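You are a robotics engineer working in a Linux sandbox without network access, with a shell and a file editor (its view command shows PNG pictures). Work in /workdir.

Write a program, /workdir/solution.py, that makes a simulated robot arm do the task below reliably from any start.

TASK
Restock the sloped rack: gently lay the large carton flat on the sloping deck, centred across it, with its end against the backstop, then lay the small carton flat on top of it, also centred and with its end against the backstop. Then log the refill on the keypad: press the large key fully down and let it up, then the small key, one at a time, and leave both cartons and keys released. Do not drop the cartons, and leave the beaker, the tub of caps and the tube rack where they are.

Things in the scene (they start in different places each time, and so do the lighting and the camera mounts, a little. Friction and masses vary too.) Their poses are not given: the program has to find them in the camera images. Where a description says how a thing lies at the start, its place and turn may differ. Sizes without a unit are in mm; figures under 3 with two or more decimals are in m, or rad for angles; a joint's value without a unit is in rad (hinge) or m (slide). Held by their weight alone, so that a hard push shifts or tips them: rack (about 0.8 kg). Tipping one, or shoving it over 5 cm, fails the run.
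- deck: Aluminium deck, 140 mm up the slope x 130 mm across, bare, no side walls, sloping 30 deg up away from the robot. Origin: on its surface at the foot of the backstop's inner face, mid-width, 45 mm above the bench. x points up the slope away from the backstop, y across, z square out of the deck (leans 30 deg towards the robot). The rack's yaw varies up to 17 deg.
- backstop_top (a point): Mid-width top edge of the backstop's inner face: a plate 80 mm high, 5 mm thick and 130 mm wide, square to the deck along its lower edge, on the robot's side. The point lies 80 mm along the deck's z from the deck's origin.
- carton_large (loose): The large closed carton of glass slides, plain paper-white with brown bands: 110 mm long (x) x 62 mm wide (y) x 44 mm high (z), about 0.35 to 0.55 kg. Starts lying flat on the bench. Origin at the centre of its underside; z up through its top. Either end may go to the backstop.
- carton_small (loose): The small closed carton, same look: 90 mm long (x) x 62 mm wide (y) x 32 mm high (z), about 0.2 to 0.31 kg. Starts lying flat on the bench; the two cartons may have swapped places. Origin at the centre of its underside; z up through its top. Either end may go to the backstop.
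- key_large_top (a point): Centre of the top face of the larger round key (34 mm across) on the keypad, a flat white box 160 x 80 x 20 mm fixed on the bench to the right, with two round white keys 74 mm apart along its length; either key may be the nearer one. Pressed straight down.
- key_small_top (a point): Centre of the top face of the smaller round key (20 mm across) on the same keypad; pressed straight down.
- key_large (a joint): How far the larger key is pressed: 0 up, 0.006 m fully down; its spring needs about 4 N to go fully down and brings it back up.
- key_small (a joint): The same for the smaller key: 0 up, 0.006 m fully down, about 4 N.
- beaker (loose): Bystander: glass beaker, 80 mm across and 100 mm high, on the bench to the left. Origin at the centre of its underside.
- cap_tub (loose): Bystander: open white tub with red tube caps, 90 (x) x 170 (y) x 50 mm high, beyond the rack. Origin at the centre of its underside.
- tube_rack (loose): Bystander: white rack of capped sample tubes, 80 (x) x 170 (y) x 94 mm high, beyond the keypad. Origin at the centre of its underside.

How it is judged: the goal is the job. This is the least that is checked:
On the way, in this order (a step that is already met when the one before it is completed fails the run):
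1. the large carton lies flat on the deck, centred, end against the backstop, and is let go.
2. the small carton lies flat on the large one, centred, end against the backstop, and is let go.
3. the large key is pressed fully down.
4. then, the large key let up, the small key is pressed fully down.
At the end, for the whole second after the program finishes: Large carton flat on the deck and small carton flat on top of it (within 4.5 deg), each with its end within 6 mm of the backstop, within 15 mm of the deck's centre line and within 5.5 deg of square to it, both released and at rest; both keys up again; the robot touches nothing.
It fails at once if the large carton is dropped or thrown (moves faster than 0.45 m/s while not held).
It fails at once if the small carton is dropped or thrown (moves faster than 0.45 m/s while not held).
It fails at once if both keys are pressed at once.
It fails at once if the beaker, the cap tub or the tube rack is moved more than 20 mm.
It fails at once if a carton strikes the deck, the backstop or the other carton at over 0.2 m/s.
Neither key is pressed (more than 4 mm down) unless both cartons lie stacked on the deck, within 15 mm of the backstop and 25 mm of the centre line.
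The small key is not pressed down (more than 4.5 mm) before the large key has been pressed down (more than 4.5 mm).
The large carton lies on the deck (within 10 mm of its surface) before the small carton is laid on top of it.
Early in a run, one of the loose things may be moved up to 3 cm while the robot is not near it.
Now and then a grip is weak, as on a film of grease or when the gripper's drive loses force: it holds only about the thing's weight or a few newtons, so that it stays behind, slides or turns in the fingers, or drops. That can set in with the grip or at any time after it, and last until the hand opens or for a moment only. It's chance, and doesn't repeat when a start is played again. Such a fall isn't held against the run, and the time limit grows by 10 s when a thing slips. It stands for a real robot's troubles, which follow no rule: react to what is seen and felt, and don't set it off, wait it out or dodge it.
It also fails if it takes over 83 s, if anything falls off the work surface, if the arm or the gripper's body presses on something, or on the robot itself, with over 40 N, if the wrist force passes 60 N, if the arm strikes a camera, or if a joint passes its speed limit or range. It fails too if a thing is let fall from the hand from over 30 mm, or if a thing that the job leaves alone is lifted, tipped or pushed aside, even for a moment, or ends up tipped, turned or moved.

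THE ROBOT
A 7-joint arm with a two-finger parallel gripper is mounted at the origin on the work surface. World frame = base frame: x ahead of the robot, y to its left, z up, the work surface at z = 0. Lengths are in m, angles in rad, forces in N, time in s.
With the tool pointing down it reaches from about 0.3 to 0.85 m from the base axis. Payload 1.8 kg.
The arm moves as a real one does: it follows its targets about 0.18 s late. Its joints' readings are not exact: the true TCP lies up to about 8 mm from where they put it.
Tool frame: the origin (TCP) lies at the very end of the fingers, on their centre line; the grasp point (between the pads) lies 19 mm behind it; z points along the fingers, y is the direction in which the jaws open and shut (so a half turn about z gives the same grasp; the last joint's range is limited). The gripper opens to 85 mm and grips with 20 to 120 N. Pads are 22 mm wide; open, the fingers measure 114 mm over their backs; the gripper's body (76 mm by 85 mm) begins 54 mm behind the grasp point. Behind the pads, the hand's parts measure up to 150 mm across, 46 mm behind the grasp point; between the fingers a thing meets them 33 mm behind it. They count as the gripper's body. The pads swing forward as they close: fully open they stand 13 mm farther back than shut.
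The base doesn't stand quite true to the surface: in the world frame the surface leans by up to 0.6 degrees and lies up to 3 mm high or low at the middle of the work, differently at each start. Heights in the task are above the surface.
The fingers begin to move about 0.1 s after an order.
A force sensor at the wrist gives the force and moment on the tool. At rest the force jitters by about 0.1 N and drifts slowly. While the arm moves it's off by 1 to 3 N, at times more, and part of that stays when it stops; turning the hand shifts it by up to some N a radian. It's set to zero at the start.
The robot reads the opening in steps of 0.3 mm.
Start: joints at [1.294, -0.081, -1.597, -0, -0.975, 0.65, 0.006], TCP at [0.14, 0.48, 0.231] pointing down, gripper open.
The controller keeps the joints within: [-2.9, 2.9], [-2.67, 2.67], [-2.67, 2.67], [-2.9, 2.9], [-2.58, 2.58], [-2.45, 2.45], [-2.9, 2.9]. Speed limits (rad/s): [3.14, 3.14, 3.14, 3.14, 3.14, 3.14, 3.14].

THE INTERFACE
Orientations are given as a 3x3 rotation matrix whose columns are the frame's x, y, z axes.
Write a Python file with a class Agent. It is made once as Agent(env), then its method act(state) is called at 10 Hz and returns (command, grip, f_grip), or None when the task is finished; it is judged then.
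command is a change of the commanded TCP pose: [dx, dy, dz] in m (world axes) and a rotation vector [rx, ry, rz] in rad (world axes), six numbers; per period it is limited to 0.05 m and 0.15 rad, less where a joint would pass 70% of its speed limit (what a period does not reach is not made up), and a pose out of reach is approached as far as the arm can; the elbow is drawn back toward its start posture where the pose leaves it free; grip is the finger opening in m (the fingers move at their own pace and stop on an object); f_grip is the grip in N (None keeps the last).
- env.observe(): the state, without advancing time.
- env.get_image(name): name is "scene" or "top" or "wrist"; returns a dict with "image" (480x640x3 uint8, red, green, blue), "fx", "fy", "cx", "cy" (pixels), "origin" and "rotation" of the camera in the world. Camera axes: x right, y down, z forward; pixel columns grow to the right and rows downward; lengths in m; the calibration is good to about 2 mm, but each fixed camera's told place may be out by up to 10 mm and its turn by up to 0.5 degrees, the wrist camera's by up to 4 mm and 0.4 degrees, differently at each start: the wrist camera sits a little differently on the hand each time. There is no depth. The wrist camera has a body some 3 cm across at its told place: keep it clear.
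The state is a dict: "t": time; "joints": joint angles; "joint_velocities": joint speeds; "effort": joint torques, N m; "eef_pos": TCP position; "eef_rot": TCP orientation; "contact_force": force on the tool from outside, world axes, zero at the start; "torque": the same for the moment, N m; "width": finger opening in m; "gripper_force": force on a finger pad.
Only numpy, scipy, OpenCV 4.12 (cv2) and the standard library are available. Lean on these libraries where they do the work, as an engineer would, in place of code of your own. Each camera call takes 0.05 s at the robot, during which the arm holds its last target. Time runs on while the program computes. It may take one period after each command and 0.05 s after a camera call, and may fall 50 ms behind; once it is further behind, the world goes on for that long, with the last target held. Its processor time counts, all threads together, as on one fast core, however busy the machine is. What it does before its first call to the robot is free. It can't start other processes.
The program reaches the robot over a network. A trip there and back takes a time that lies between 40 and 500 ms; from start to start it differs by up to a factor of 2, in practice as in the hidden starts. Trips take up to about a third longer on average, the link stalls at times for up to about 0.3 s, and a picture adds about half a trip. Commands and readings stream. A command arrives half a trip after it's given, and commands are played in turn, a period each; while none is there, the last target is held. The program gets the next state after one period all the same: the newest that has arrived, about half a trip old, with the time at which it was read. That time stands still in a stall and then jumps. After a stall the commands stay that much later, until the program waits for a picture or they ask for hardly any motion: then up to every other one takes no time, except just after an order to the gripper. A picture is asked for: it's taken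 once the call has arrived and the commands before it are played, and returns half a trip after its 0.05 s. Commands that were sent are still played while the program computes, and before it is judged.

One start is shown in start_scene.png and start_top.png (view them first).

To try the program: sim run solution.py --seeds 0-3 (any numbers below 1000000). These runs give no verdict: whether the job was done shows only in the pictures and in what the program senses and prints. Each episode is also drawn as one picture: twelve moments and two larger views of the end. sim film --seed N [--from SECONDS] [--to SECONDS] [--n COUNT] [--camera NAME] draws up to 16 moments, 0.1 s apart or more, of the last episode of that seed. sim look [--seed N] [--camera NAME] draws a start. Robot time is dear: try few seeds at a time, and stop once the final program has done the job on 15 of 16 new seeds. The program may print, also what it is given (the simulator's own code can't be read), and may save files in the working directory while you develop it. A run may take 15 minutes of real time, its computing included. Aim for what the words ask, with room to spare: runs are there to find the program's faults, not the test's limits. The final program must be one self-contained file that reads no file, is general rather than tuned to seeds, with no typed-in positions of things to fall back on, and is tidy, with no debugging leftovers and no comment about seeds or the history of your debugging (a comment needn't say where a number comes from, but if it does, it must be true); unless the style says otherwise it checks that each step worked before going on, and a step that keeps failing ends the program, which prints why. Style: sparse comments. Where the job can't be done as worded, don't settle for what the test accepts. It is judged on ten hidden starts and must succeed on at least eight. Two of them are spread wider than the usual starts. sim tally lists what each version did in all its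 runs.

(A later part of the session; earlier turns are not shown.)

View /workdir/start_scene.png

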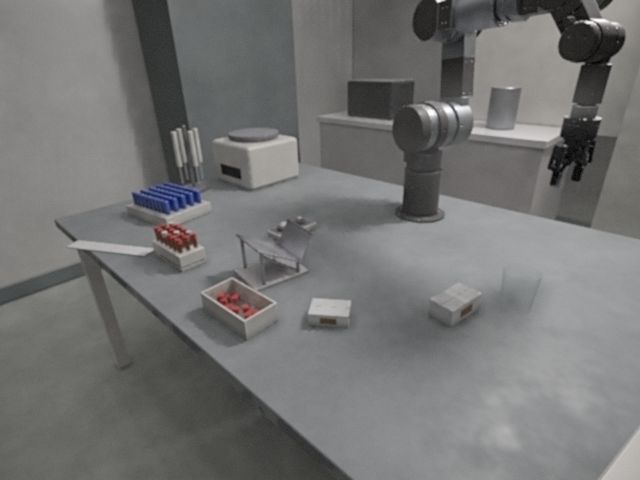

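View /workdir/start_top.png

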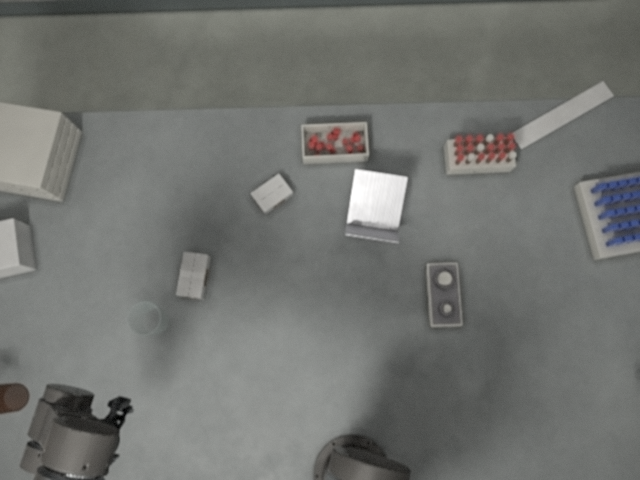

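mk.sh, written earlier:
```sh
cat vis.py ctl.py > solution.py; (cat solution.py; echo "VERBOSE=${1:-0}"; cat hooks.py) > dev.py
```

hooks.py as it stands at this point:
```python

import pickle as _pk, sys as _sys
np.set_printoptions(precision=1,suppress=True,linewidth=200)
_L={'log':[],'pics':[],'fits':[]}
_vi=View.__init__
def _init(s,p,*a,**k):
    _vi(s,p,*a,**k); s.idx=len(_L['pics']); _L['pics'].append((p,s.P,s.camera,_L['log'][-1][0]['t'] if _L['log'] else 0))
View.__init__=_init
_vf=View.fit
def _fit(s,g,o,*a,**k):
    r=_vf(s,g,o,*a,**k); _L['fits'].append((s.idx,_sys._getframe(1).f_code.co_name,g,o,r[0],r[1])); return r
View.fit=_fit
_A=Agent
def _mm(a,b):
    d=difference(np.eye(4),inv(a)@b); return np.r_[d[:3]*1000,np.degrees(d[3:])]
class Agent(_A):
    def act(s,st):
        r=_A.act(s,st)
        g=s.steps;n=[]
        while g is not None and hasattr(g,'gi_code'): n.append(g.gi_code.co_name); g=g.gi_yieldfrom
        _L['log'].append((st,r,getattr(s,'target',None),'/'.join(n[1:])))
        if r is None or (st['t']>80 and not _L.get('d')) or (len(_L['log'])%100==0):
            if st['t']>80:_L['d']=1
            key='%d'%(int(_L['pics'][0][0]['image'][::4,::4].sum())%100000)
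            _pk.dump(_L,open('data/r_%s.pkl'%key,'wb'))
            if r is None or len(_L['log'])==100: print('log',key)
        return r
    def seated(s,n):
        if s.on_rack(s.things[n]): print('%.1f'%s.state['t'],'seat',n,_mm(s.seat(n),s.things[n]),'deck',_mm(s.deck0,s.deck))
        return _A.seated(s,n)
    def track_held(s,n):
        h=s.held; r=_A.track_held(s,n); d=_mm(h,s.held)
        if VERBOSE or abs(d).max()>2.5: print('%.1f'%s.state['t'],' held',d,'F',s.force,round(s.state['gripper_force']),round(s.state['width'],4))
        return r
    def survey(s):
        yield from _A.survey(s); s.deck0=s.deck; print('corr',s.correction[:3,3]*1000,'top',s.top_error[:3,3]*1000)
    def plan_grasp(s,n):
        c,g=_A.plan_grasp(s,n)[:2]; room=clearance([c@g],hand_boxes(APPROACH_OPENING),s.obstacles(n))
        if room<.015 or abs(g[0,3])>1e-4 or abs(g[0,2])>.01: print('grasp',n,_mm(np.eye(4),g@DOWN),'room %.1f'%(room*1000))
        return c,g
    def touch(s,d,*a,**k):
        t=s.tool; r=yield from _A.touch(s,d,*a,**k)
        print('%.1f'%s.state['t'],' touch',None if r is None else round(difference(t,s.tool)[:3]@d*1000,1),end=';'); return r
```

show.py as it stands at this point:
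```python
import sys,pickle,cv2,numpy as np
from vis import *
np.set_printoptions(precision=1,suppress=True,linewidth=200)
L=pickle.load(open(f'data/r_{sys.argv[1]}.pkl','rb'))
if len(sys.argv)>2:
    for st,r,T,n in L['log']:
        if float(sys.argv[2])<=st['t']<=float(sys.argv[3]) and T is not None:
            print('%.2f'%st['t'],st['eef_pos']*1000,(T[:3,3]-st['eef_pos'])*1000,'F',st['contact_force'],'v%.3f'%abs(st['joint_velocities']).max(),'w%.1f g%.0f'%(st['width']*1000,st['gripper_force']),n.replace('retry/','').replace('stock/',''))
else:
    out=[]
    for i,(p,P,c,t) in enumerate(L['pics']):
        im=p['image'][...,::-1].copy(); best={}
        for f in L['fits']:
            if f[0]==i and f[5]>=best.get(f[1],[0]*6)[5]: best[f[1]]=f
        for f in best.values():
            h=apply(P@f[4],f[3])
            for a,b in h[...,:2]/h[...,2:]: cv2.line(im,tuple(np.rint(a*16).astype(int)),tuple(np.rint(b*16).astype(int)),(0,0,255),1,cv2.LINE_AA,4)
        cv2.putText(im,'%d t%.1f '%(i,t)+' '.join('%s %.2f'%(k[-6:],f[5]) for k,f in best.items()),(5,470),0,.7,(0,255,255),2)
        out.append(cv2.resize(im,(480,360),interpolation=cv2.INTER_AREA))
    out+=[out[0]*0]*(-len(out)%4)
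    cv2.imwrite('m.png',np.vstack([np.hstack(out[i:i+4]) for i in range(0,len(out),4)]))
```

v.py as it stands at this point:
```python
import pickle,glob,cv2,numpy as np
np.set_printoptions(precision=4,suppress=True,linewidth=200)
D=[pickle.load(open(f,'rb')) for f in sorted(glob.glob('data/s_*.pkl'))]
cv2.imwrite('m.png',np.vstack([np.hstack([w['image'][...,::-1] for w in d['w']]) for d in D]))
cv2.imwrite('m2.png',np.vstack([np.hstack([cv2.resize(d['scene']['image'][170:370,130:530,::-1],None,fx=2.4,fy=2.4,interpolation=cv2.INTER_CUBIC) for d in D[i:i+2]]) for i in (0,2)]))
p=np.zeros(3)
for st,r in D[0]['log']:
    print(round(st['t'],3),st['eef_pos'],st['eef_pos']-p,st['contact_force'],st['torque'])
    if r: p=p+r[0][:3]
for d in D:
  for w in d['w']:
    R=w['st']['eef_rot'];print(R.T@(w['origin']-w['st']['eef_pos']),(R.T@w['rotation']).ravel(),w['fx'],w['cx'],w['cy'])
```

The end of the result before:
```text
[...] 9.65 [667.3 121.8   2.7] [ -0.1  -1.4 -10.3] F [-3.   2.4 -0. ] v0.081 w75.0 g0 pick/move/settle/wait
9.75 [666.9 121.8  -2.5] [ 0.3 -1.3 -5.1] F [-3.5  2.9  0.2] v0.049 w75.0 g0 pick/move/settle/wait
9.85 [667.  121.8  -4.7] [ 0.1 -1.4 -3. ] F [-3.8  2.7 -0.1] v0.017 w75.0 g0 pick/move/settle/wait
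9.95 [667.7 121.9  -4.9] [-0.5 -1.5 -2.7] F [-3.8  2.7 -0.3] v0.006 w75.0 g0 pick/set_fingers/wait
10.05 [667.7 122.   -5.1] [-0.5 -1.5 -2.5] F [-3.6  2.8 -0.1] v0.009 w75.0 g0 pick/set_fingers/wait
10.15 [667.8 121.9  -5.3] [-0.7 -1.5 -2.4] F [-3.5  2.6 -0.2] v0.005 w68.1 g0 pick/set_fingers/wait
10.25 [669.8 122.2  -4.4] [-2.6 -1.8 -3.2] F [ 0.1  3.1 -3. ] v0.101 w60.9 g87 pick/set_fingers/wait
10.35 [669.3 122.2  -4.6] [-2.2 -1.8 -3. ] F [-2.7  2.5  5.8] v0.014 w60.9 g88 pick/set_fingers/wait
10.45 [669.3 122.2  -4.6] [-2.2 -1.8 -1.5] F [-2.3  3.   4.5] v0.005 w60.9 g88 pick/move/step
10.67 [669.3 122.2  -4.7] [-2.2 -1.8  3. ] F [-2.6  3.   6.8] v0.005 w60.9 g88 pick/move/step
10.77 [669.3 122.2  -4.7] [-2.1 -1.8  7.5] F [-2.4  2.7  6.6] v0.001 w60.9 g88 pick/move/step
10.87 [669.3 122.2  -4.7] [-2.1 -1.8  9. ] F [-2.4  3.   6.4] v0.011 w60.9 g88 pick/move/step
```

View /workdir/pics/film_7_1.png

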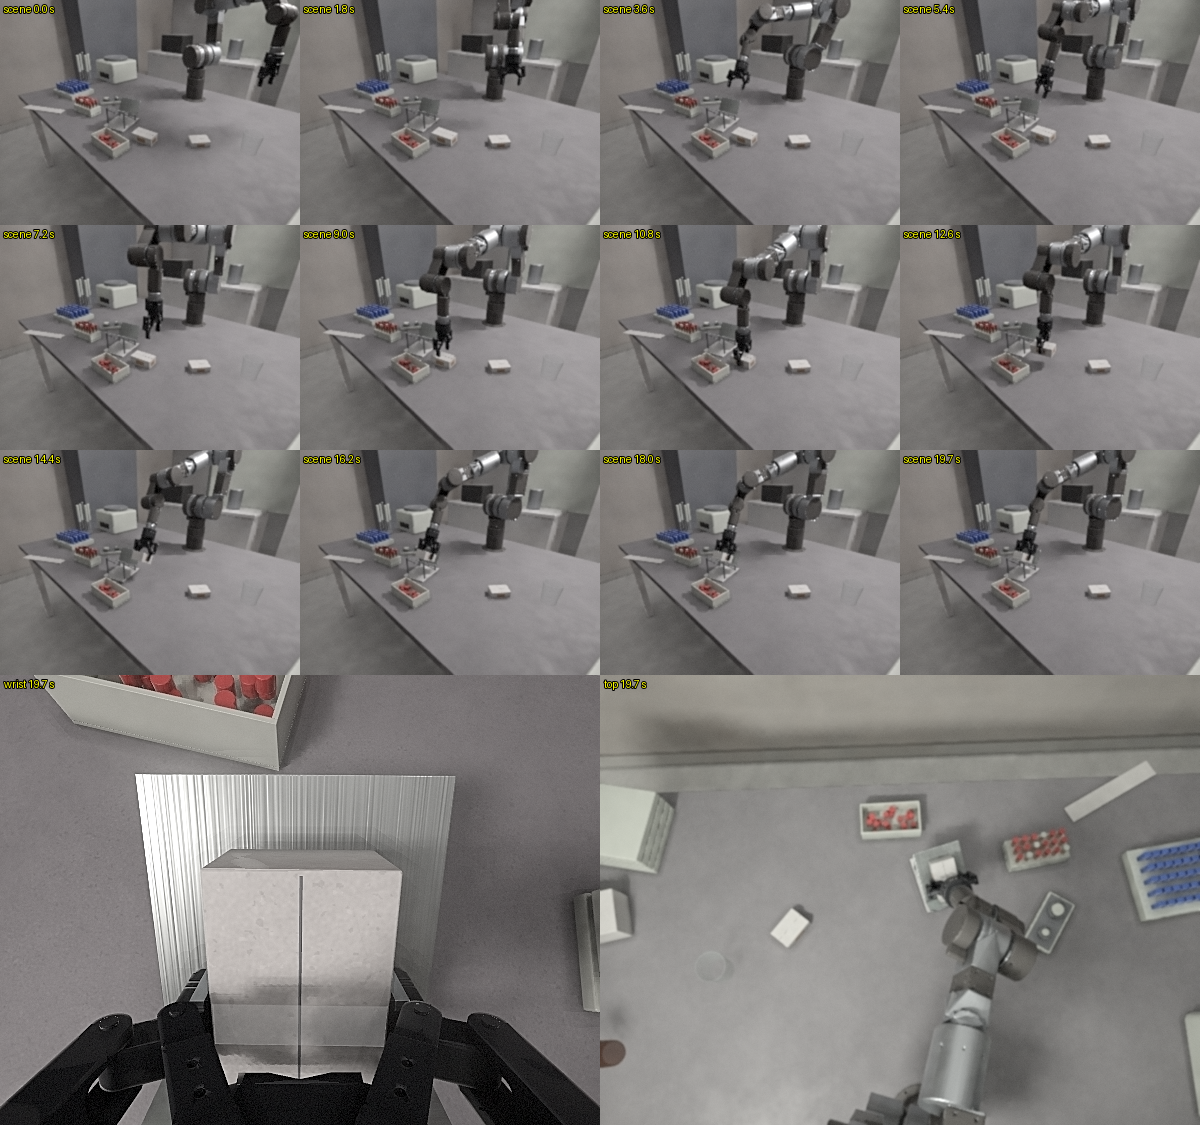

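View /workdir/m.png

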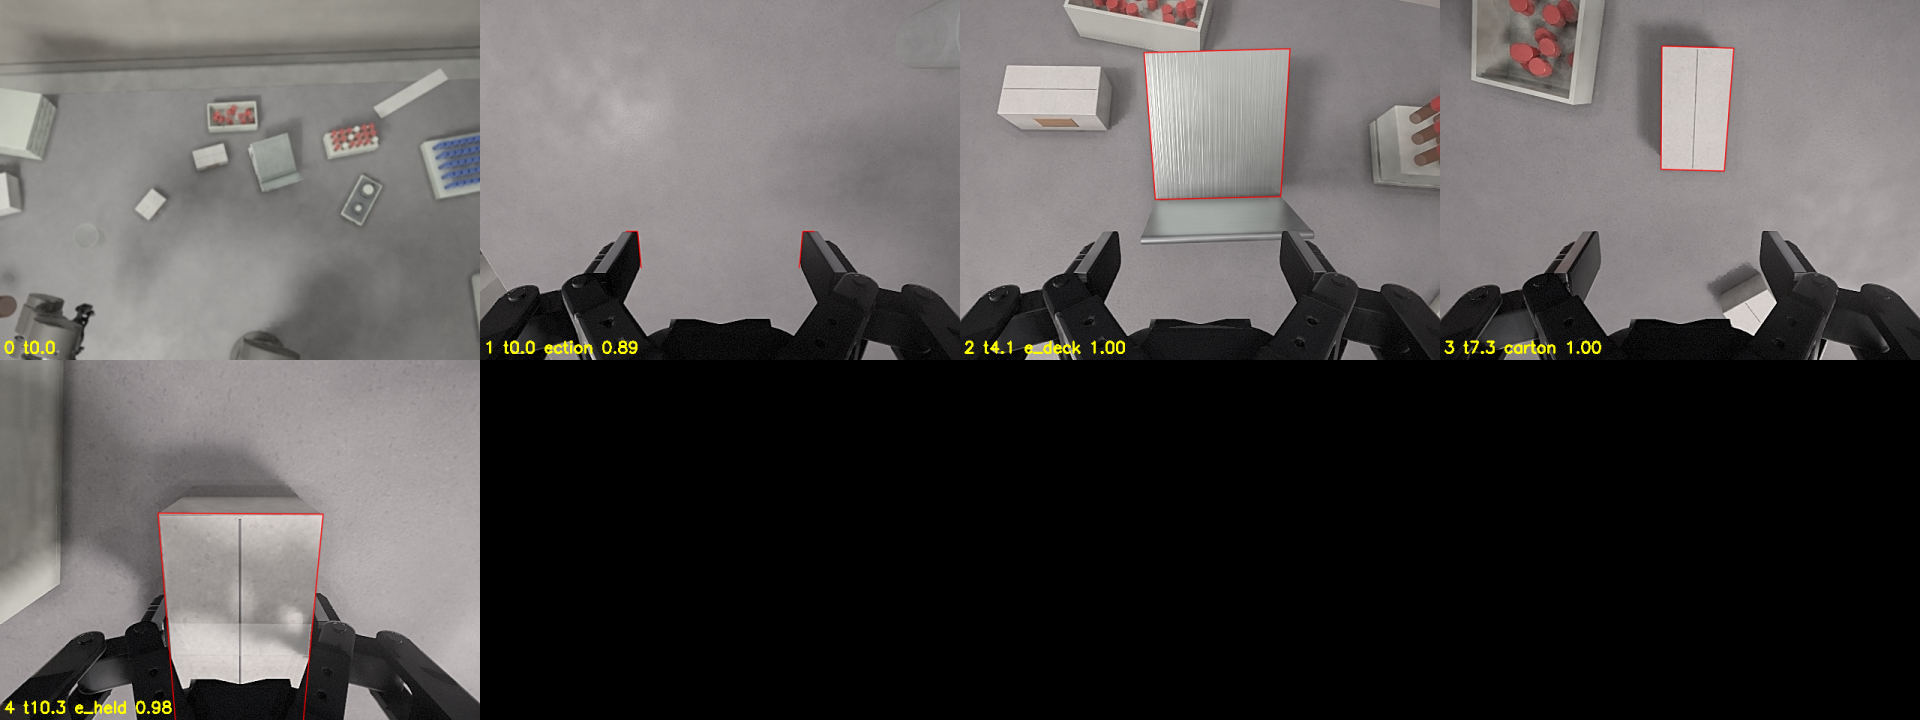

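```bash
cd /workdir; python3 - <<'E'
s=open('hooks.py').read()
i=s.index("        if r is None or (st"); j=s.index("        return r\n    def seated")
s=s[:i]+"""        if 'f' not in _L:
            key='%d'%(int(_L['pics'][0][0]['image'][::4,::4].sum())%100000); print('log',key)
            _L['f']=open('data/r_%s.pkl'%key,'wb'); _L['n']={}
        for k in ('log','pics','fits'):
            for x in _L[k][_L['n'].get(k,0):]: _pk.dump((k,x),_L['f'])
            _L['n'][k]=len(_L[k])
        _L['f'].flush()
"""+s[j:]
open('hooks.py','w').write(s)
s=open('show.py').read()
s=s.replace("L=pickle.load(open(f'data/r_{sys.argv[1]}.pkl','rb'))","from ld import load\nL=load(sys.argv[1])")
s=s.replace("n.replace('retry/','').replace('stock/',''))","'/'.join(n.split('/')[-3:]),*([np.array2string(st['joints'],precision=3),np.array2string(st['joint_velocities'],precision=2)] if len(sys.argv)>4 else []))")
open('show.py','w').write(s)
open('ld.py','w').write('''import pickle
def load(k):
    L={'log':[],'pics':[],'fits':[]}
    with open(f'data/r_{k}.pkl','rb') as f:
        while 1:
            try: a,x=pickle.load(f)
            except Exception: return L
            L[a].append(x)
''')
E
sh mk.sh 1; sim film --seed 1 --from 18.2 --to 19.8 --n 16 --camera wrist;  sim run dev.py --seeds 1; python3 show.py 8898 14 25 j
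```

```text
picture: /workdir/pics/part_0_1.png
seed 1: ran (59.95 s, 0.42 s of it while the program computed)
  peaks (forces smoothed over 0.04 s; joint_speed as a share of its limit): {'wrist_N': 16.96, 'joint_speed': 0.68}
  printed:
    log 8898
    corr [ 3.1 -3.1  0.2] top [  9.2 -17.8  -6.8]
    10.4  held [ 1.6  0.  -2.7 -0.  -0.1 -0.3] F [-2.3  3.   4.5] 88 0.0609
    11.4  held [ 0.1  0.1  0.3 -0.   0.1 -0.2] F [-2.9  2.7 -4.6] 88 0.0609
    15.1  held [ 0.1 -0.1  0.1  0.   0.   0.4] F [-2.7 -0.6 -5.5] 88 0.0609
    16.6  held [ 0.3  0.4  1.3 -0.  -0.   0.1] F [-2.8 -0.1 -5.7] 88 0.0609
    17.6  held [ 0.3  0.5  1.9 -0.   0.2 -0. ] F [-2.6 -0.1 -5.5] 88 0.0609
    18.6  touch 3.1;19.8  touch 1.1;22.4 seat large [ 0.5 -2.  -0.6  0.  -0.1  0.3] deck [-1.   0.3  0.6  0.  -0.   0. ]
    28.6  held [ 1.1 -0.1 -0.1  0.   0.1 -0. ] F [-2.5  1.7  0.4] 7 0.0618
    29.4  held [ -0.3   0.  -10.5  -0.    0.2  -0. ] F [-3.9  1.4 -0.4] 7 0.0618
    30.9  touch 17.4;32.1 s, stocking the small carton: the carton slides in the fingers
    36.2  held [ 1.4  0.  -2.2 -0.  -0.1 -0.2] F [-3.4  1.6  5.1] 88 0.0603
    37.2  held [-0.  -0.1  0.  -0.   0.   0.1] F [-3.3  1.2 -2.8] 87 0.0603
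    40.4  held [-0.2  0.3 -0.  -0.   0.1 -0.2] F [-3.2  0.  -3.8] 87 0.0603
    42.0  held [ 0.9  0.9  3.3 -0.   0.  -0. ] F [-2.7 -0.3 -3.7] 87 0.0603
    43.1  held [ 0.6  0.7  2.5 -0.   0.1 -0. ] F [-2.9 -0.6 -3.7] 87 0.0603
    43.7  touch 0.4;44.6  touch 0.1;47.2 seat small [ 0.9 -3.  -1.4  0.  -0.   0.3] deck [-0.4  0.1  0.6  0.   0.  -0.1]
    52.4  touch 10.0;56.1  touch 4.6;Restocked and logged.
seed 1 drawn, picture: /workdir/pics/film_8_1.png
1 run
14.08 [604.6  46.5  99.2] [ 1.8 -4.5 -4.8] F [-2.5 -0.4 -5.3] v0.515 w60.9 g88 move/settle/wait [-0.003 -0.141 -2.026  0.164 -0.686  0.088 -0.349] [-0.15 -0.08 -0.07  0.26  0.   -0.03 -0.51]
14.18 [604.4  46.   99.8] [ 2.1 -3.9 -5.4] F [-2.6 -0.5 -5.2] v0.220 w60.9 g88 move/settle/wait [-0.013 -0.145 -2.03   0.181 -0.685  0.087 -0.384] [-0.06 -0.03 -0.03  0.12  0.02 -0.02 -0.22]
14.28 [606.2  45.5 100. ] [ 0.2 -3.5 -5.6] F [-2.5 -0.2 -5.3] v0.081 w60.9 g88 move/settle/wait [-0.017 -0.145 -2.033  0.19  -0.681  0.082 -0.398] [-0.04 -0.   -0.03  0.05  0.04 -0.04 -0.08]
14.38 [606.4  45.1  99.3] [ 0.  -3.  -4.9] F [-3.1 -0.3 -5.7] v0.027 w60.9 g88 move/settle/wait [-0.019 -0.146 -2.036  0.193 -0.679  0.081 -0.404] [-0.02 -0.   -0.02  0.02  0.01 -0.01 -0.03]
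14.48 [606.6  44.5  98.8] [-0.  -0.6 -1.1] F [-3.3 -0.  -6.2] v0.017 w60.9 g88 move/move/step [-0.02  -0.145 -2.037  0.195 -0.677  0.08  -0.405] [-0.01 -0.   -0.01  0.01  0.02 -0.01 -0.01]
14.58 [607.1  44.1  98.9] [-0.6 -1.4 -3.3] F [-3.1 -0.  -5.9] v0.017 w60.9 g88 move/move/step [-0.021 -0.146 -2.038  0.195 -0.676  0.079 -0.406] [-0.   -0.   -0.01  0.01  0.02 -0.01 -0.01]
14.68 [607.4  43.7  98.4] [-1.  -1.6 -4. ] F [-2.6 -0.  -5.5] v0.020 w60.9 g88 move/move/step [-0.022 -0.145 -2.039  0.196 -0.674  0.078 -0.407] [-0.01  0.02 -0.01  0.01  0.02 -0.02 -0.  ]
14.78 [607.1  42.9  96.4] [-0.6 -0.8 -1.9] F [-2.5 -0.5 -5.5] v0.030 w60.9 g88 move/settle/wait [-0.023 -0.142 -2.041  0.196 -0.672  0.076 -0.407] [-0.01  0.03 -0.03  0.01  0.02 -0.02 -0.01]
14.88 [606.4  42.   93.8] [0.1 0.1 0.7] F [-2.6 -0.1 -5.6] v0.024 w60.9 g88 move/settle/wait [-0.024 -0.14  -2.044  0.197 -0.67   0.075 -0.408] [-0.02  0.02 -0.02  0.    0.02 -0.02 -0.01]
14.98 [606.1  41.4  92.3] [0.3 0.7 2.1] F [-2.8 -0.2 -5.6] v0.018 w60.9 g88 move/settle/wait [-0.025 -0.139 -2.045  0.197 -0.669  0.073 -0.409] [-0.01  0.01 -0.01  0.    0.02 -0.01 -0.  ]
15.08 [606.5  41.2  92.2] [ 0.2 -0.2  2.1] F [-2.7 -0.6 -5.5] v0.012 w60.9 g88 carry/move/step [-0.025 -0.138 -2.046  0.197 -0.667  0.073 -0.409] [ 0.   -0.   -0.   -0.    0.01 -0.   -0.  ]
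15.30 [606.7  41.1  92.2] [ 1.2 -4.7  2. ] F [-3.1 -0.4 -5.8] v0.003 w60.9 g88 carry/move/step [-0.026 -0.138 -2.046  0.197 -0.666  0.073 -0.409] [-0.  0. -0. -0.  0. -0. -0.]
15.40 [606.8  40.9  92.2] [  3.7 -14.6   1.5] F [-2.7 -0.2 -5.6] v0.033 w60.9 g88 carry/move/step [-0.026 -0.138 -2.046  0.198 -0.666  0.073 -0.41 ] [-0.02  0.    0.    0.02  0.01  0.   -0.03]
15.50 [607.3  39.2  91.8] [  7.3 -28.4   1.3] F [-2.4 -0.2 -5.6] v0.118 w60.9 g88 carry/move/step [-0.031 -0.137 -2.046  0.201 -0.665  0.073 -0.417] [-0.08  0.03 -0.    0.06  0.01  0.   -0.12]
15.60 [607.3  34.2  89.7] [ 12.3 -42.5   2.6] F [-2.8 -0.  -5.4] v0.251 w60.9 g88 carry/move/step [-0.043 -0.132 -2.046  0.21  -0.663  0.074 -0.435] [-0.18  0.07  0.    0.12  0.02  0.05 -0.25]
15.70 [606.9  24.9  86.5] [ 17.9 -53.4   5. ] F [-4.  -0.1 -6.9] v0.395 w60.9 g88 carry/move/step [-0.067 -0.122 -2.041  0.227 -0.662  0.083 -0.468] [-0.3   0.12  0.09  0.2   0.02  0.07 -0.4 ]
15.80 [611.8  10.5  86.6] [ 18. -58.   4.] F [-2.5  0.2 -6.3] v0.509 w60.9 g88 carry/move/step [-0.102 -0.107 -2.029  0.25  -0.657  0.09  -0.515] [-0.38  0.18  0.15  0.25  0.06  0.09 -0.51]
15.90 [616.9  -7.3  86.2] [ 16.9 -55.7   3.8] F [-2.6  0.1 -6.6] v0.557 w60.9 g88 carry/move/step [-0.143 -0.087 -2.012  0.276 -0.651  0.101 -0.569] [-0.43  0.22  0.18  0.27  0.05  0.12 -0.56]
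16.00 [621.6 -26.3  85. ] [ 14.8 -46.8   4.5] F [-2.3 -1.2 -5.4] v0.538 w60.9 g88 carry/move/step [-0.186 -0.064 -1.993  0.302 -0.646  0.114 -0.624] [-0.42  0.24  0.2   0.25  0.06  0.13 -0.54]
16.10 [626.5 -44.9  84.1] [ 11.1 -32.8   5.2] F [-3.2 -1.3 -5.9] v0.457 w60.9 g88 carry/move/step [-0.225 -0.04  -1.972  0.325 -0.64   0.127 -0.674] [-0.37  0.23  0.2   0.21  0.05  0.12 -0.46]
16.20 [630.5 -60.5  83.5] [  7.4 -18.4   5.9] F [-3.3 -0.7 -5.5] v0.334 w60.9 g88 carry/move/step [-0.257 -0.018 -1.954  0.344 -0.636  0.138 -0.714] [-0.27  0.19  0.16  0.15  0.04  0.1  -0.33]
16.30 [633.  -71.1  82.9] [ 4.9 -7.7  6.4] F [-2.6 -0.5 -6. ] v0.209 w60.9 g88 move/settle/wait [-0.279 -0.003 -1.94   0.356 -0.633  0.146 -0.741] [-0.16  0.12  0.11  0.1   0.01  0.08 -0.21]
16.40 [635.1 -76.3  83.9] [ 2.8 -2.5  5.4] F [-2.7 -0.8 -5.8] v0.103 w60.9 g88 move/settle/wait [-0.29   0.005 -1.931  0.363 -0.632  0.152 -0.756] [-0.07  0.05  0.08  0.05  0.01  0.04 -0.1 ]
16.50 [637.  -78.5  85.7] [ 0.9 -0.3  3.6] F [-2.6 -0.7 -5.7] v0.041 w60.9 g88 move/settle/wait [-0.294  0.008 -1.925  0.366 -0.632  0.154 -0.763] [-0.02  0.02  0.03  0.02  0.    0.02 -0.04]
16.60 [637.7 -79.   86.5] [-0.2 -0.1 -0.9] F [-2.8 -0.1 -5.7] v0.016 w60.9 g88 lay/move/step [-0.295  0.009 -1.923  0.368 -0.632  0.156 -0.766] [-0.01  0.    0.02  0.01 -0.    0.01 -0.02]
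16.82 [638.2 -79.5  87. ] [-1.2  0.  -4.2] F [-3.2 -0.3 -5.4] v0.008 w60.9 g88 lay/move/step [-0.296  0.009 -1.922  0.368 -0.632  0.156 -0.767] [-0.    0.    0.01  0.    0.   -0.   -0.  ]
16.92 [638.3 -79.6  86.9] [-1.9 -0.3 -7.9] F [-2.7 -0.3 -5.4] v0.014 w60.9 g88 lay/move/step [-0.296  0.01  -1.922  0.369 -0.632  0.156 -0.768] [-0.01  0.01  0.    0.01 -0.   -0.   -0.01]
17.02 [638.  -79.6  86. ] [ -2.2  -0.7 -10.7] F [-2.9 -0.3 -5.4] v0.036 w60.9 g88 lay/move/step [-0.297  0.011 -1.922  0.37  -0.632  0.156 -0.77 ] [-0.01  0.02 -0.    0.02  0.   -0.   -0.04]
17.12 [637.7 -79.7  84.4] [ -2.3  -1.  -11.9] F [-3.1  0.  -5.7] v0.059 w60.9 g88 lay/move/step [-0.298  0.014 -1.922  0.373 -0.632  0.155 -0.775] [-0.01  0.04 -0.    0.03  0.01 -0.03 -0.06]
17.22 [639.3 -81.1  83.1] [ -4.1   0.2 -11.5] F [-2.6 -0.  -5.5] v0.070 w60.9 g88 lay/move/step [-0.3    0.018 -1.922  0.376 -0.629  0.15  -0.781] [-0.02  0.03 -0.01  0.04  0.05 -0.07 -0.07]
17.32 [639.  -82.   79.6] [-3.8  1.1 -8. ] F [-1.9 -0.8 -5.9] v0.059 w60.9 g88 move/settle/wait [-0.302  0.022 -1.926  0.38  -0.625  0.145 -0.788] [-0.01  0.04 -0.06  0.03  0.01 -0.02 -0.06]
17.42 [636.  -81.1  74.5] [-0.8  0.3 -2.8] F [-3.2 -0.2 -6.5] v0.044 w60.9 g88 move/settle/wait [-0.303  0.026 -1.931  0.382 -0.625  0.143 -0.792] [-0.01  0.03 -0.04  0.02  0.   -0.02 -0.04]
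17.52 [635.6 -81.4  72.7] [-0.4  0.5 -1.1] F [-2.5 -0.3 -6. ] v0.024 w60.9 g88 move/settle/wait [-0.304  0.028 -1.933  0.384 -0.624  0.141 -0.795] [-0.    0.01 -0.01  0.01  0.01 -0.02 -0.02]
17.62 [636.3 -81.8  73. ] [-1.1  1.  -1.4] F [-2.6 -0.1 -5.5] v0.012 w60.9 g88 stock/lay/wait [-0.304  0.028 -1.934  0.384 -0.623  0.139 -0.796] [ 0.   -0.   -0.   -0.    0.   -0.01 -0.01]
17.83 [636.  -81.7  72.4] [-1.2  0.8 -1.1] F [-2.8  0.2 -5.6] v0.005 w60.9 g88 touch/touch/step [-0.304  0.028 -1.934  0.385 -0.623  0.139 -0.796] [-0.    0.    0.    0.    0.   -0.01 -0.  ]
17.93 [635.9 -81.8  72.3] [-1.6  0.7 -1.2] F [-2.7  0.4 -5.5] v0.004 w60.9 g88 touch/touch/step [-0.304  0.028 -1.934  0.385 -0.623  0.138 -0.797] [ 0. -0. -0.  0.  0. -0. -0.]
18.03 [635.9 -81.9  72.3] [-2.   0.7 -1.4] F [-2.6  0.1 -5.4] v0.009 w60.9 g88 touch/touch/step [-0.304  0.028 -1.935  0.385 -0.623  0.138 -0.797] [-0.   -0.   -0.01  0.    0.   -0.01 -0.01]
18.13 [635.6 -82.   71.8] [-2.   0.7 -1.2] F [-2.7  0.  -5.4] v0.010 w60.9 g88 touch/touch/step [-0.305  0.028 -1.936  0.385 -0.623  0.138 -0.798] [-0.   -0.   -0.01  0.   -0.   -0.01 -0.01]
18.23 [635.1 -82.1  71.2] [-2.   0.7 -0.8] F [-2.7 -0.4 -5.3] v0.013 w60.9 g88 touch/touch/step [-0.305  0.028 -1.937  0.386 -0.623  0.137 -0.798] [-0.01 -0.   -0.01  0.    0.   -0.01 -0.01]
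18.33 [634.7 -82.3  70.7] [-2.   0.8 -0.6] F [-2.4 -0.5 -5.5] v0.008 w60.9 g88 touch/touch/step [-0.306  0.028 -1.938  0.386 -0.623  0.136 -0.799] [-0.   -0.   -0.01 -0.    0.   -0.01 -0.01]
18.43 [634.3 -82.5  70.1] [-2.   0.9 -0.3] F [-2.9 -0.5 -5.5] v0.013 w60.9 g88 touch/touch/step [-0.306  0.028 -1.939  0.387 -0.623  0.136 -0.8  ] [-0.01 -0.   -0.01  0.    0.   -0.01 -0.01]
18.53 [634.2 -82.7  69.8] [-2.3  0.9 -0.2] F [-2.1 -0.  -4.7] v0.014 w60.9 g88 touch/touch/step [-0.307  0.028 -1.94   0.387 -0.623  0.134 -0.801] [-0.01  0.   -0.01  0.01 -0.01 -0.01 -0.  ]
18.63 [634.1 -82.8  69.8] [-1.5  1.2  0.2] F [-1.   0.1 -4.6] v0.018 w60.9 g88 stock/lay/step [-0.307  0.027 -1.94   0.388 -0.624  0.133 -0.802] [-0.   -0.01 -0.01 -0.   -0.01 -0.01 -0.02]
18.73 [633.3 -82.9  69.8] [-0.7  1.3  0.2] F [-1.2 -0.9 -4.9] v0.018 w60.9 g88 lay/settle/wait [-0.308  0.026 -1.942  0.388 -0.625  0.133 -0.803] [-0.01 -0.02 -0.02  0.   -0.01  0.   -0.01]
18.83 [632.9 -82.7  69.9] [-0.2  1.1  0.2] F [-1.7 -0.3 -5.1] v0.009 w60.9 g88 lay/settle/wait [-0.308  0.025 -1.942  0.388 -0.626  0.133 -0.804] [ 0.   -0.    0.    0.   -0.01  0.   -0.  ]
18.93 [632.8 -82.6  69.9] [-0.2  1.   0.1] F [-1.2 -0.4 -4.9] v0.002 w60.9 g88 lay/settle/wait [-0.308  0.025 -1.942  0.388 -0.626  0.133 -0.804] [-0.  0.  0. -0. -0. -0. -0.]
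19.03 [632.8 -82.5  69.9] [-0.1  1.   0.1] F [-1.2 -0.7 -4.9] v0.004 w60.9 g88 stock/lay/wait [-0.308  0.025 -1.942  0.388 -0.627  0.133 -0.804] [ 0. -0.  0. -0. -0. -0. -0.]
19.13 [632.7 -82.5  70. ] [ 0.1  1.  -0.3] F [-0.9 -0.5 -5. ] v0.006 w60.9 g88 touch/touch/step [-0.308  0.025 -1.942  0.388 -0.627  0.133 -0.804] [-0.   -0.01  0.    0.   -0.    0.   -0.  ]
19.23 [632.7 -82.5  70. ] [ 0.5  1.  -0.8] F [-1.  -0.8 -5.1] v0.004 w60.9 g88 touch/touch/step [-0.308  0.025 -1.942  0.388 -0.627  0.133 -0.804] [ 0.  0.  0.  0. -0. -0.  0.]
19.33 [632.6 -82.4  70. ] [ 0.7  1.1 -1.2] F [-1.1 -0.7 -4.7] v0.003 w60.9 g88 touch/touch/step [-0.308  0.025 -1.942  0.388 -0.627  0.133 -0.804] [ 0.  0. -0. -0.  0.  0.  0.]
19.43 [632.6 -82.4  70. ] [ 1.   1.1 -1.6] F [-1.1 -0.6 -4.7] v0.002 w60.9 g88 touch/touch/step [-0.308  0.025 -1.942  0.388 -0.627  0.133 -0.804] [ 0. -0. -0.  0. -0.  0.  0.]
19.53 [632.6 -82.4  70. ] [ 1.2  1.2 -2.1] F [-0.8 -0.7 -4.8] v0.004 w60.9 g88 touch/touch/step [-0.308  0.025 -1.942  0.388 -0.627  0.133 -0.804] [-0.  0. -0.  0. -0. -0.  0.]
19.63 [632.6 -82.4  69.9] [ 1.4  1.2 -2.5] F [-1.6 -0.5 -4.7] v0.005 w60.9 g88 touch/touch/step [-0.308  0.025 -1.942  0.388 -0.627  0.133 -0.804] [-0.  0.  0.  0. -0. -0.  0.]
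19.73 [632.9 -82.5  69.3] [ 1.5  1.4 -2.3] F [-1.1 -0.4 -3.8] v0.027 w60.9 g88 touch/touch/step [-0.308  0.026 -1.942  0.388 -0.627  0.131 -0.803] [-0.    0.03 -0.    0.    0.   -0.02 -0.01]
19.83 [633.1 -82.6  68.9] [0.  1.2 0.2] F [-3.8 -0.4  0.9] v0.091 w60.9 g89 stock/lay/step [-0.308  0.028 -1.94   0.389 -0.627  0.131 -0.804] [ 0.01  0.02  0.02  0.   -0.   -0.01  0.09]
19.93 [633.3 -82.6  68.2] [-0.1  1.2  0.9] F [-4.2 -0.6  1.1] v0.038 w60.9 g91 lay/settle/wait [-0.308  0.031 -1.939  0.389 -0.627  0.131 -0.804] [ 0.    0.02  0.01  0.    0.   -0.01 -0.04]
20.03 [633.2 -82.6  67.8] [-0.   1.2  1.4] F [-3.5 -0.5 -0.3] v0.037 w60.9 g91 lay/settle/wait [-0.308  0.031 -1.939  0.389 -0.627  0.131 -0.804] [-0.01 -0.    0.    0.   -0.   -0.01 -0.04]
20.13 [633.4 -82.5  68. ] [-0.2  1.1  1.1] F [-4.  -0.2  0.7] v0.009 w60.9 g91 lay/settle/wait [-0.308  0.031 -1.939  0.389 -0.627  0.131 -0.803] [ 0.    0.01  0.    0.    0.   -0.01  0.  ]
20.23 [633.5 -82.5  68. ] [-0.3  1.1  1.1] F [-3.6 -0.5  0.3] v0.008 w60.9 g91 release/set_fingers/wait [-0.308  0.031 -1.939  0.389 -0.627  0.13  -0.803] [ 0.   -0.    0.    0.    0.   -0.01 -0.  ]
20.33 [633.6 -82.4  68.1] [-0.5  1.   1. ] F [-3.6 -1.   0.2] v0.033 w60.9 g91 release/set_fingers/wait [-0.308  0.031 -1.939  0.389 -0.627  0.13  -0.803] [ 0.    0.   -0.   -0.   -0.   -0.   -0.03]
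20.43 [633.4 -82.   68. ] [-0.2  0.6  1.2] F [-2.9 -0.1 -1.8] v0.015 w67.8 g0 release/set_fingers/wait [-0.307  0.031 -1.939  0.389 -0.627  0.13  -0.804] [ 0.   -0.01 -0.01 -0.01 -0.01  0.02 -0.  ]
20.53 [634.1 -82.3  69.1] [-0.9  0.9  0. ] F [-2.4 -0.6 -0.7] v0.013 w75.0 g0 release/set_fingers/wait [-0.307  0.03  -1.939  0.389 -0.627  0.13  -0.804] [ 0.   -0.01  0.   -0.    0.   -0.    0.  ]
20.63 [634.  -82.1  69.4] [-0.8  0.7 -0.3] F [-2.6 -0.7 -1. ] v0.003 w75.0 g0 release/set_fingers/wait [-0.307  0.029 -1.939  0.389 -0.627  0.13  -0.804] [-0. -0. -0. -0. -0. -0. -0.]
20.73 [634.3 -82.3  69.9] [-2.8  0.5  2.3] F [-2.6 -0.8 -0.4] v0.001 w75.0 g0 release/move/step [-0.307  0.028 -1.939  0.389 -0.627  0.13  -0.804] [-0. -0. -0.  0.  0.  0. -0.]
20.83 [634.2 -82.3  69.9] [-7.8 -0.8 11.4] F [-2.8 -1.  -0.7] v0.005 w75.0 g0 release/move/step [-0.307  0.028 -1.939  0.389 -0.627  0.13  -0.803] [-0. -0. -0.  0. -0. -0. -0.]
20.93 [634.5 -82.3  71.1] [-14.9  -2.4  22.3] F [-2.6 -0.8 -1.4] v0.053 w75.0 g0 release/move/step [-0.307  0.026 -1.94   0.389 -0.627  0.13  -0.803] [ 0.   -0.05 -0.    0.   -0.01 -0.01  0.01]
21.03 [634.  -81.5  76.6] [-21.1  -4.9  29. ] F [-2.5  0.  -1.9] v0.180 w75.0 g0 release/move/step [-0.307  0.014 -1.94   0.388 -0.634  0.132 -0.801] [-0.   -0.18 -0.01 -0.03 -0.11  0.07  0.03]
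21.13 [630.2 -82.4  85.9] [-24.   -5.7  31.8] F [-2.4  0.  -1.6] v0.296 w75.0 g0 release/move/step [-0.312 -0.01  -1.944  0.383 -0.647  0.139 -0.798] [-0.07 -0.3  -0.07 -0.06 -0.15  0.09  0.03]
21.23 [623.  -84.   95.8] [-21.9  -5.4  31. ] F [-3.5 -0.2 -1.7] v0.337 w75.0 g0 release/move/step [-0.32  -0.043 -1.952  0.377 -0.664  0.149 -0.794] [-0.08 -0.34 -0.08 -0.05 -0.18  0.1   0.04]
21.33 [616.7 -86.  107.8] [-17.3  -3.9  22.1] F [-2.6 -0.1 -1.1] v0.347 w75.0 g0 release/move/step [-0.328 -0.077 -1.959  0.372 -0.682  0.159 -0.791] [-0.08 -0.35 -0.06 -0.05 -0.18  0.1   0.03]
21.43 [611.  -87.8 119.7] [-13.   -2.4  10.6] F [-2.5 -0.4 -0.5] v0.295 w75.0 g0 travel/move/step [-0.336 -0.109 -1.964  0.367 -0.699  0.169 -0.787] [-0.07 -0.29 -0.04 -0.04 -0.16  0.09  0.03]
21.53 [606.3 -89.3 127.9] [-14.4  -2.4   4.3] F [-2.9 -0.1  0. ] v0.164 w75.0 g0 travel/move/step [-0.343 -0.133 -1.967  0.364 -0.712  0.176 -0.785] [-0.06 -0.16 -0.04 -0.03 -0.1   0.06  0.01]
21.63 [602.2 -90.1 130.3] [-22.2  -4.7   5.7] F [-2.4 -0.6 -0.7] v0.079 w75.0 g0 travel/move/step [-0.347 -0.144 -1.971  0.363 -0.719  0.181 -0.785] [-0.04 -0.08 -0.04 -0.01 -0.06  0.03  0.  ]
21.73 [597.6 -90.9 130.4] [-32.   -7.7  10.2] F [-2.2 -0.6 -0.5] v0.130 w75.0 g0 travel/move/step [-0.353 -0.154 -1.977  0.363 -0.725  0.183 -0.786] [-0.07 -0.13 -0.09  0.   -0.07  0.02 -0.07]
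21.83 [590.1 -93.3 131.9] [-36.4  -8.3  12.6] F [-2.1  0.1 -0.5] v0.274 w75.0 g0 travel/move/step [-0.363 -0.174 -1.99   0.363 -0.736  0.184 -0.794] [-0.14 -0.27 -0.17 -0.   -0.13  0.02 -0.11]
21.93 [579.2 -97.1 135.6] [-31.6  -6.1  10.8] F [-2.4 -0.3 -1.5] v0.384 w75.0 g0 travel/move/step [-0.38  -0.208 -2.01   0.364 -0.752  0.187 -0.806] [-0.19 -0.38 -0.22  0.04 -0.18  0.03 -0.14]
22.03 [ 567.2 -100.4  140.2] [-21.   -3.2   6.6] F [-2.6 -0.  -1.3] v0.390 w75.0 g0 travel/move/step [-0.4   -0.247 -2.033  0.369 -0.77   0.19  -0.821] [-0.2  -0.39 -0.22  0.05 -0.18  0.03 -0.15]
22.13 [ 556.9 -103.2  144.1] [-10.7  -0.3   2.7] F [-2.8 -0.2 -1.3] v0.281 w75.0 g0 move/settle/wait [-0.418 -0.281 -2.052  0.373 -0.786  0.192 -0.834] [-0.15 -0.28 -0.15  0.04 -0.13  0.03 -0.11]
22.23 [ 550.9 -104.5  146.5] [-4.7  1.   0.3] F [-2.4 -0.4 -0.7] v0.135 w75.0 g0 move/settle/wait [-0.429 -0.301 -2.063  0.377 -0.796  0.194 -0.842] [-0.08 -0.14 -0.08  0.04 -0.07  0.01 -0.06]
22.33 [ 548.1 -104.8  147. ] [-1.9  1.2 -0.2] F [-2.7 -0.3 -0.6] v0.040 w75.0 g0 move/settle/wait [-0.434 -0.309 -2.068  0.379 -0.8    0.195 -0.847] [-0.03 -0.04 -0.03  0.02 -0.03  0.01 -0.03]
22.43 [ 547.  -104.6  146.9] [-1.1  2.9 -0. ] F [-2.6 -0.4 -0.9] v0.011 w75.0 g0 travel/move/step [-0.436 -0.311 -2.07   0.38  -0.802  0.195 -0.848] [-0.01 -0.01 -0.01  0.01 -0.01  0.   -0.01]
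22.65 [ 546.6 -104.3  146.9] [-1.7 10.3  0. ] F [-2.8 -0.3 -0.9] v0.006 w75.0 g0 travel/move/step [-0.436 -0.312 -2.071  0.381 -0.803  0.196 -0.849] [-0.   -0.01 -0.   -0.   -0.   -0.   -0.  ]
22.75 [ 546.5 -104.2  147.1] [-3.9 27.1  0. ] F [-2.4 -0.4 -0.9] v0.120 w75.0 g0 travel/move/step [-0.436 -0.314 -2.071  0.381 -0.804  0.196 -0.846] [ 0.   -0.02 -0.01 -0.01 -0.01 -0.    0.12]
22.85 [ 545.3 -101.4  146.9] [-6.4 50.5  0.5] F [-2.3 -0.5 -1. ] v0.409 w75.0 g0 travel/move/step [-0.427 -0.318 -2.073  0.372 -0.805  0.195 -0.821] [ 0.2  -0.08 -0.03 -0.2  -0.04 -0.02  0.41]
22.95 [543.6 -93.5 146.4] [-9.1 74.6  1.4] F [-2.2 -0.6  0. ] v0.926 w75.0 g0 travel/move/step [-0.393 -0.328 -2.078  0.34  -0.81   0.188 -0.756] [ 0.48 -0.14 -0.05 -0.44 -0.07 -0.1   0.93]
23.05 [541.  -77.2 146.1] [-11.2  92.2   2.1] F [-2.5 -0.8 -1.7] v1.509 w75.0 g0 travel/move/step [-0.328 -0.344 -2.082  0.281 -0.819  0.177 -0.633] [ 0.83 -0.17 -0.03 -0.72 -0.12 -0.09  1.51]
23.15 [537.5 -53.1 145.9] [-12.3 101.9   2.7] F [-2.6 -1.1 -0.8] v1.902 w75.0 g0 travel/move/step [-0.231 -0.358 -2.082  0.2   -0.831  0.171 -0.46 ] [ 1.08 -0.09  0.01 -0.88 -0.12 -0.04  1.9 ]
23.25 [531.1 -23.9 142.1] [-10.6 106.6   6.9] F [-3.  -0.5 -1.8] v2.071 w75.0 g0 travel/move/step [-0.117 -0.36  -2.08   0.11  -0.845  0.172 -0.26 ] [ 1.18  0.03  0.06 -0.89 -0.15  0.06  2.07]
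23.35 [527.4   7.4 144.4] [-11.7 109.1   5. ] F [-3.8 -0.7  0.2] v2.048 w75.0 g0 travel/move/step [ 0.002 -0.351 -2.06   0.025 -0.857  0.19  -0.053] [ 1.18  0.19  0.28 -0.79 -0.07  0.22  2.05]
23.45 [524.2  40.3 146.1] [-13.1 110.2   3.6] F [-3.5  0.5 -0.2] v1.892 w75.0 g0 travel/move/step [ 0.116 -0.322 -2.028 -0.044 -0.865  0.221  0.145] [ 1.09  0.36  0.36 -0.6  -0.07  0.38  1.89]
23.55 [519.5  73.5 146.4] [-13.1 110.8   3.7] F [-3.4 -0.  -0.6] v1.692 w75.0 g0 travel/move/step [ 0.217 -0.279 -1.986 -0.094 -0.87   0.262  0.324] [ 0.95  0.48  0.47 -0.39 -0.03  0.45  1.69]
23.65 [515.3 106.9 147.1] [-13.6 111.2   3.4] F [-4.6  0.4 -0.5] v1.497 w75.0 g0 travel/move/step [ 0.305 -0.226 -1.935 -0.123 -0.872  0.309  0.483] [ 0.81  0.57  0.55 -0.21 -0.    0.48  1.5 ]
23.75 [510.7 140.3 147.6] [-13.6 111.7   3.3] F [-3.2 -0.  -0.4] v1.323 w75.0 g0 travel/move/step [ 0.379 -0.167 -1.877 -0.136 -0.872  0.358  0.623] [ 0.68  0.62  0.61 -0.06 -0.    0.5   1.32]
23.85 [505.3 172.7 147.7] [-13.  113.2   3.6] F [-3.5  0.6 -0.5] v1.186 w75.0 g0 travel/move/step [ 0.442 -0.104 -1.814 -0.138 -0.871  0.407  0.749] [ 0.57  0.64  0.65  0.   -0.    0.49  1.19]
23.95 [500.6 203.8 148. ] [-12.6 114.2   3.6] F [-3.2  1.5 -0.2] v1.083 w75.0 g0 travel/move/step [ 0.494 -0.04  -1.747 -0.131 -0.87   0.455  0.862] [0.48 0.65 0.68 0.16 0.05 0.47 1.08]
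24.05 [496.2 237.8 148.3] [-11.9 106.2   3.6] F [-3.6  1.5 -0.4] v1.002 w75.0 g0 travel/move/step [ 0.538  0.025 -1.679 -0.111 -0.862  0.501  0.966] [0.4  0.64 0.68 0.22 0.07 0.44 1.  ]
24.15 [491.8 271.  148.4] [-9.8 90.   3.7] F [-3.8  1.6  0.8] v0.907 w75.0 g0 travel/move/step [ 0.575  0.087 -1.612 -0.087 -0.854  0.543  1.062] [0.33 0.61 0.66 0.26 0.09 0.41 0.91]
24.25 [487.5 301.9 148.3] [-6.6 66.8  3.9] F [-3.   1.1  0.9] v0.764 w75.0 g0 travel/move/step [ 0.604  0.143 -1.55  -0.06  -0.844  0.58   1.146] [0.26 0.52 0.57 0.26 0.09 0.33 0.76]
24.35 [483.9 327.4 148. ] [-3.2 43.2  4.2] F [-3.4  0.2 -0.1] v0.571 w75.0 g0 travel/move/step [ 0.627  0.188 -1.5   -0.037 -0.836  0.608  1.213] [0.18 0.38 0.43 0.21 0.08 0.24 0.57]
24.45 [481.2 344.9 147.8] [-0.5 25.6  4.4] F [-3.1  1.5  0.3] v0.350 w75.0 g0 move/settle/wait [ 0.641  0.219 -1.466 -0.019 -0.829  0.626  1.259] [0.11 0.23 0.26 0.14 0.05 0.14 0.35]
24.55 [479.7 354.8 148. ] [ 1.  15.7  4.3] F [-3.1  1.4 -0.8] v0.182 w75.0 g0 move/settle/wait [ 0.649  0.236 -1.447 -0.009 -0.825  0.637  1.285] [0.05 0.11 0.14 0.07 0.04 0.09 0.18]
24.65 [480.3 360.4 149.8] [ 0.4 10.1  2.5] F [-3.2  2.1 -0.5] v0.079 w75.0 g0 move/settle/wait [ 0.653  0.242 -1.436 -0.005 -0.821  0.643  1.297] [0.03 0.03 0.08 0.02 0.03 0.03 0.08]
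24.75 [481.  363.3 151.6] [-0.4  7.2  0.7] F [-3.   1.7 -0.5] v0.036 w75.0 g0 move/settle/wait [ 0.654  0.244 -1.431 -0.003 -0.819  0.645  1.302] [0.01 0.01 0.04 0.01 0.01 0.01 0.03]
24.85 [481.1 364.6 152.1] [-0.1  1.5  0. ] F [-3.1  1.   0.1] v0.014 w75.0 g0 move/move/step [ 0.656  0.245 -1.428 -0.003 -0.819  0.646  1.304] [0.01 0.01 0.01 0.   0.01 0.01 0.01]
24.95 [481.2 365.3 152.2] [-0.4  3.8 -0. ] F [-3.2  1.3 -0.2] v0.012 w75.0 g0 move/move/step [ 0.656  0.246 -1.427 -0.002 -0.818  0.647  1.305] [0.   0.   0.01 0.   0.   0.   0.01]
```

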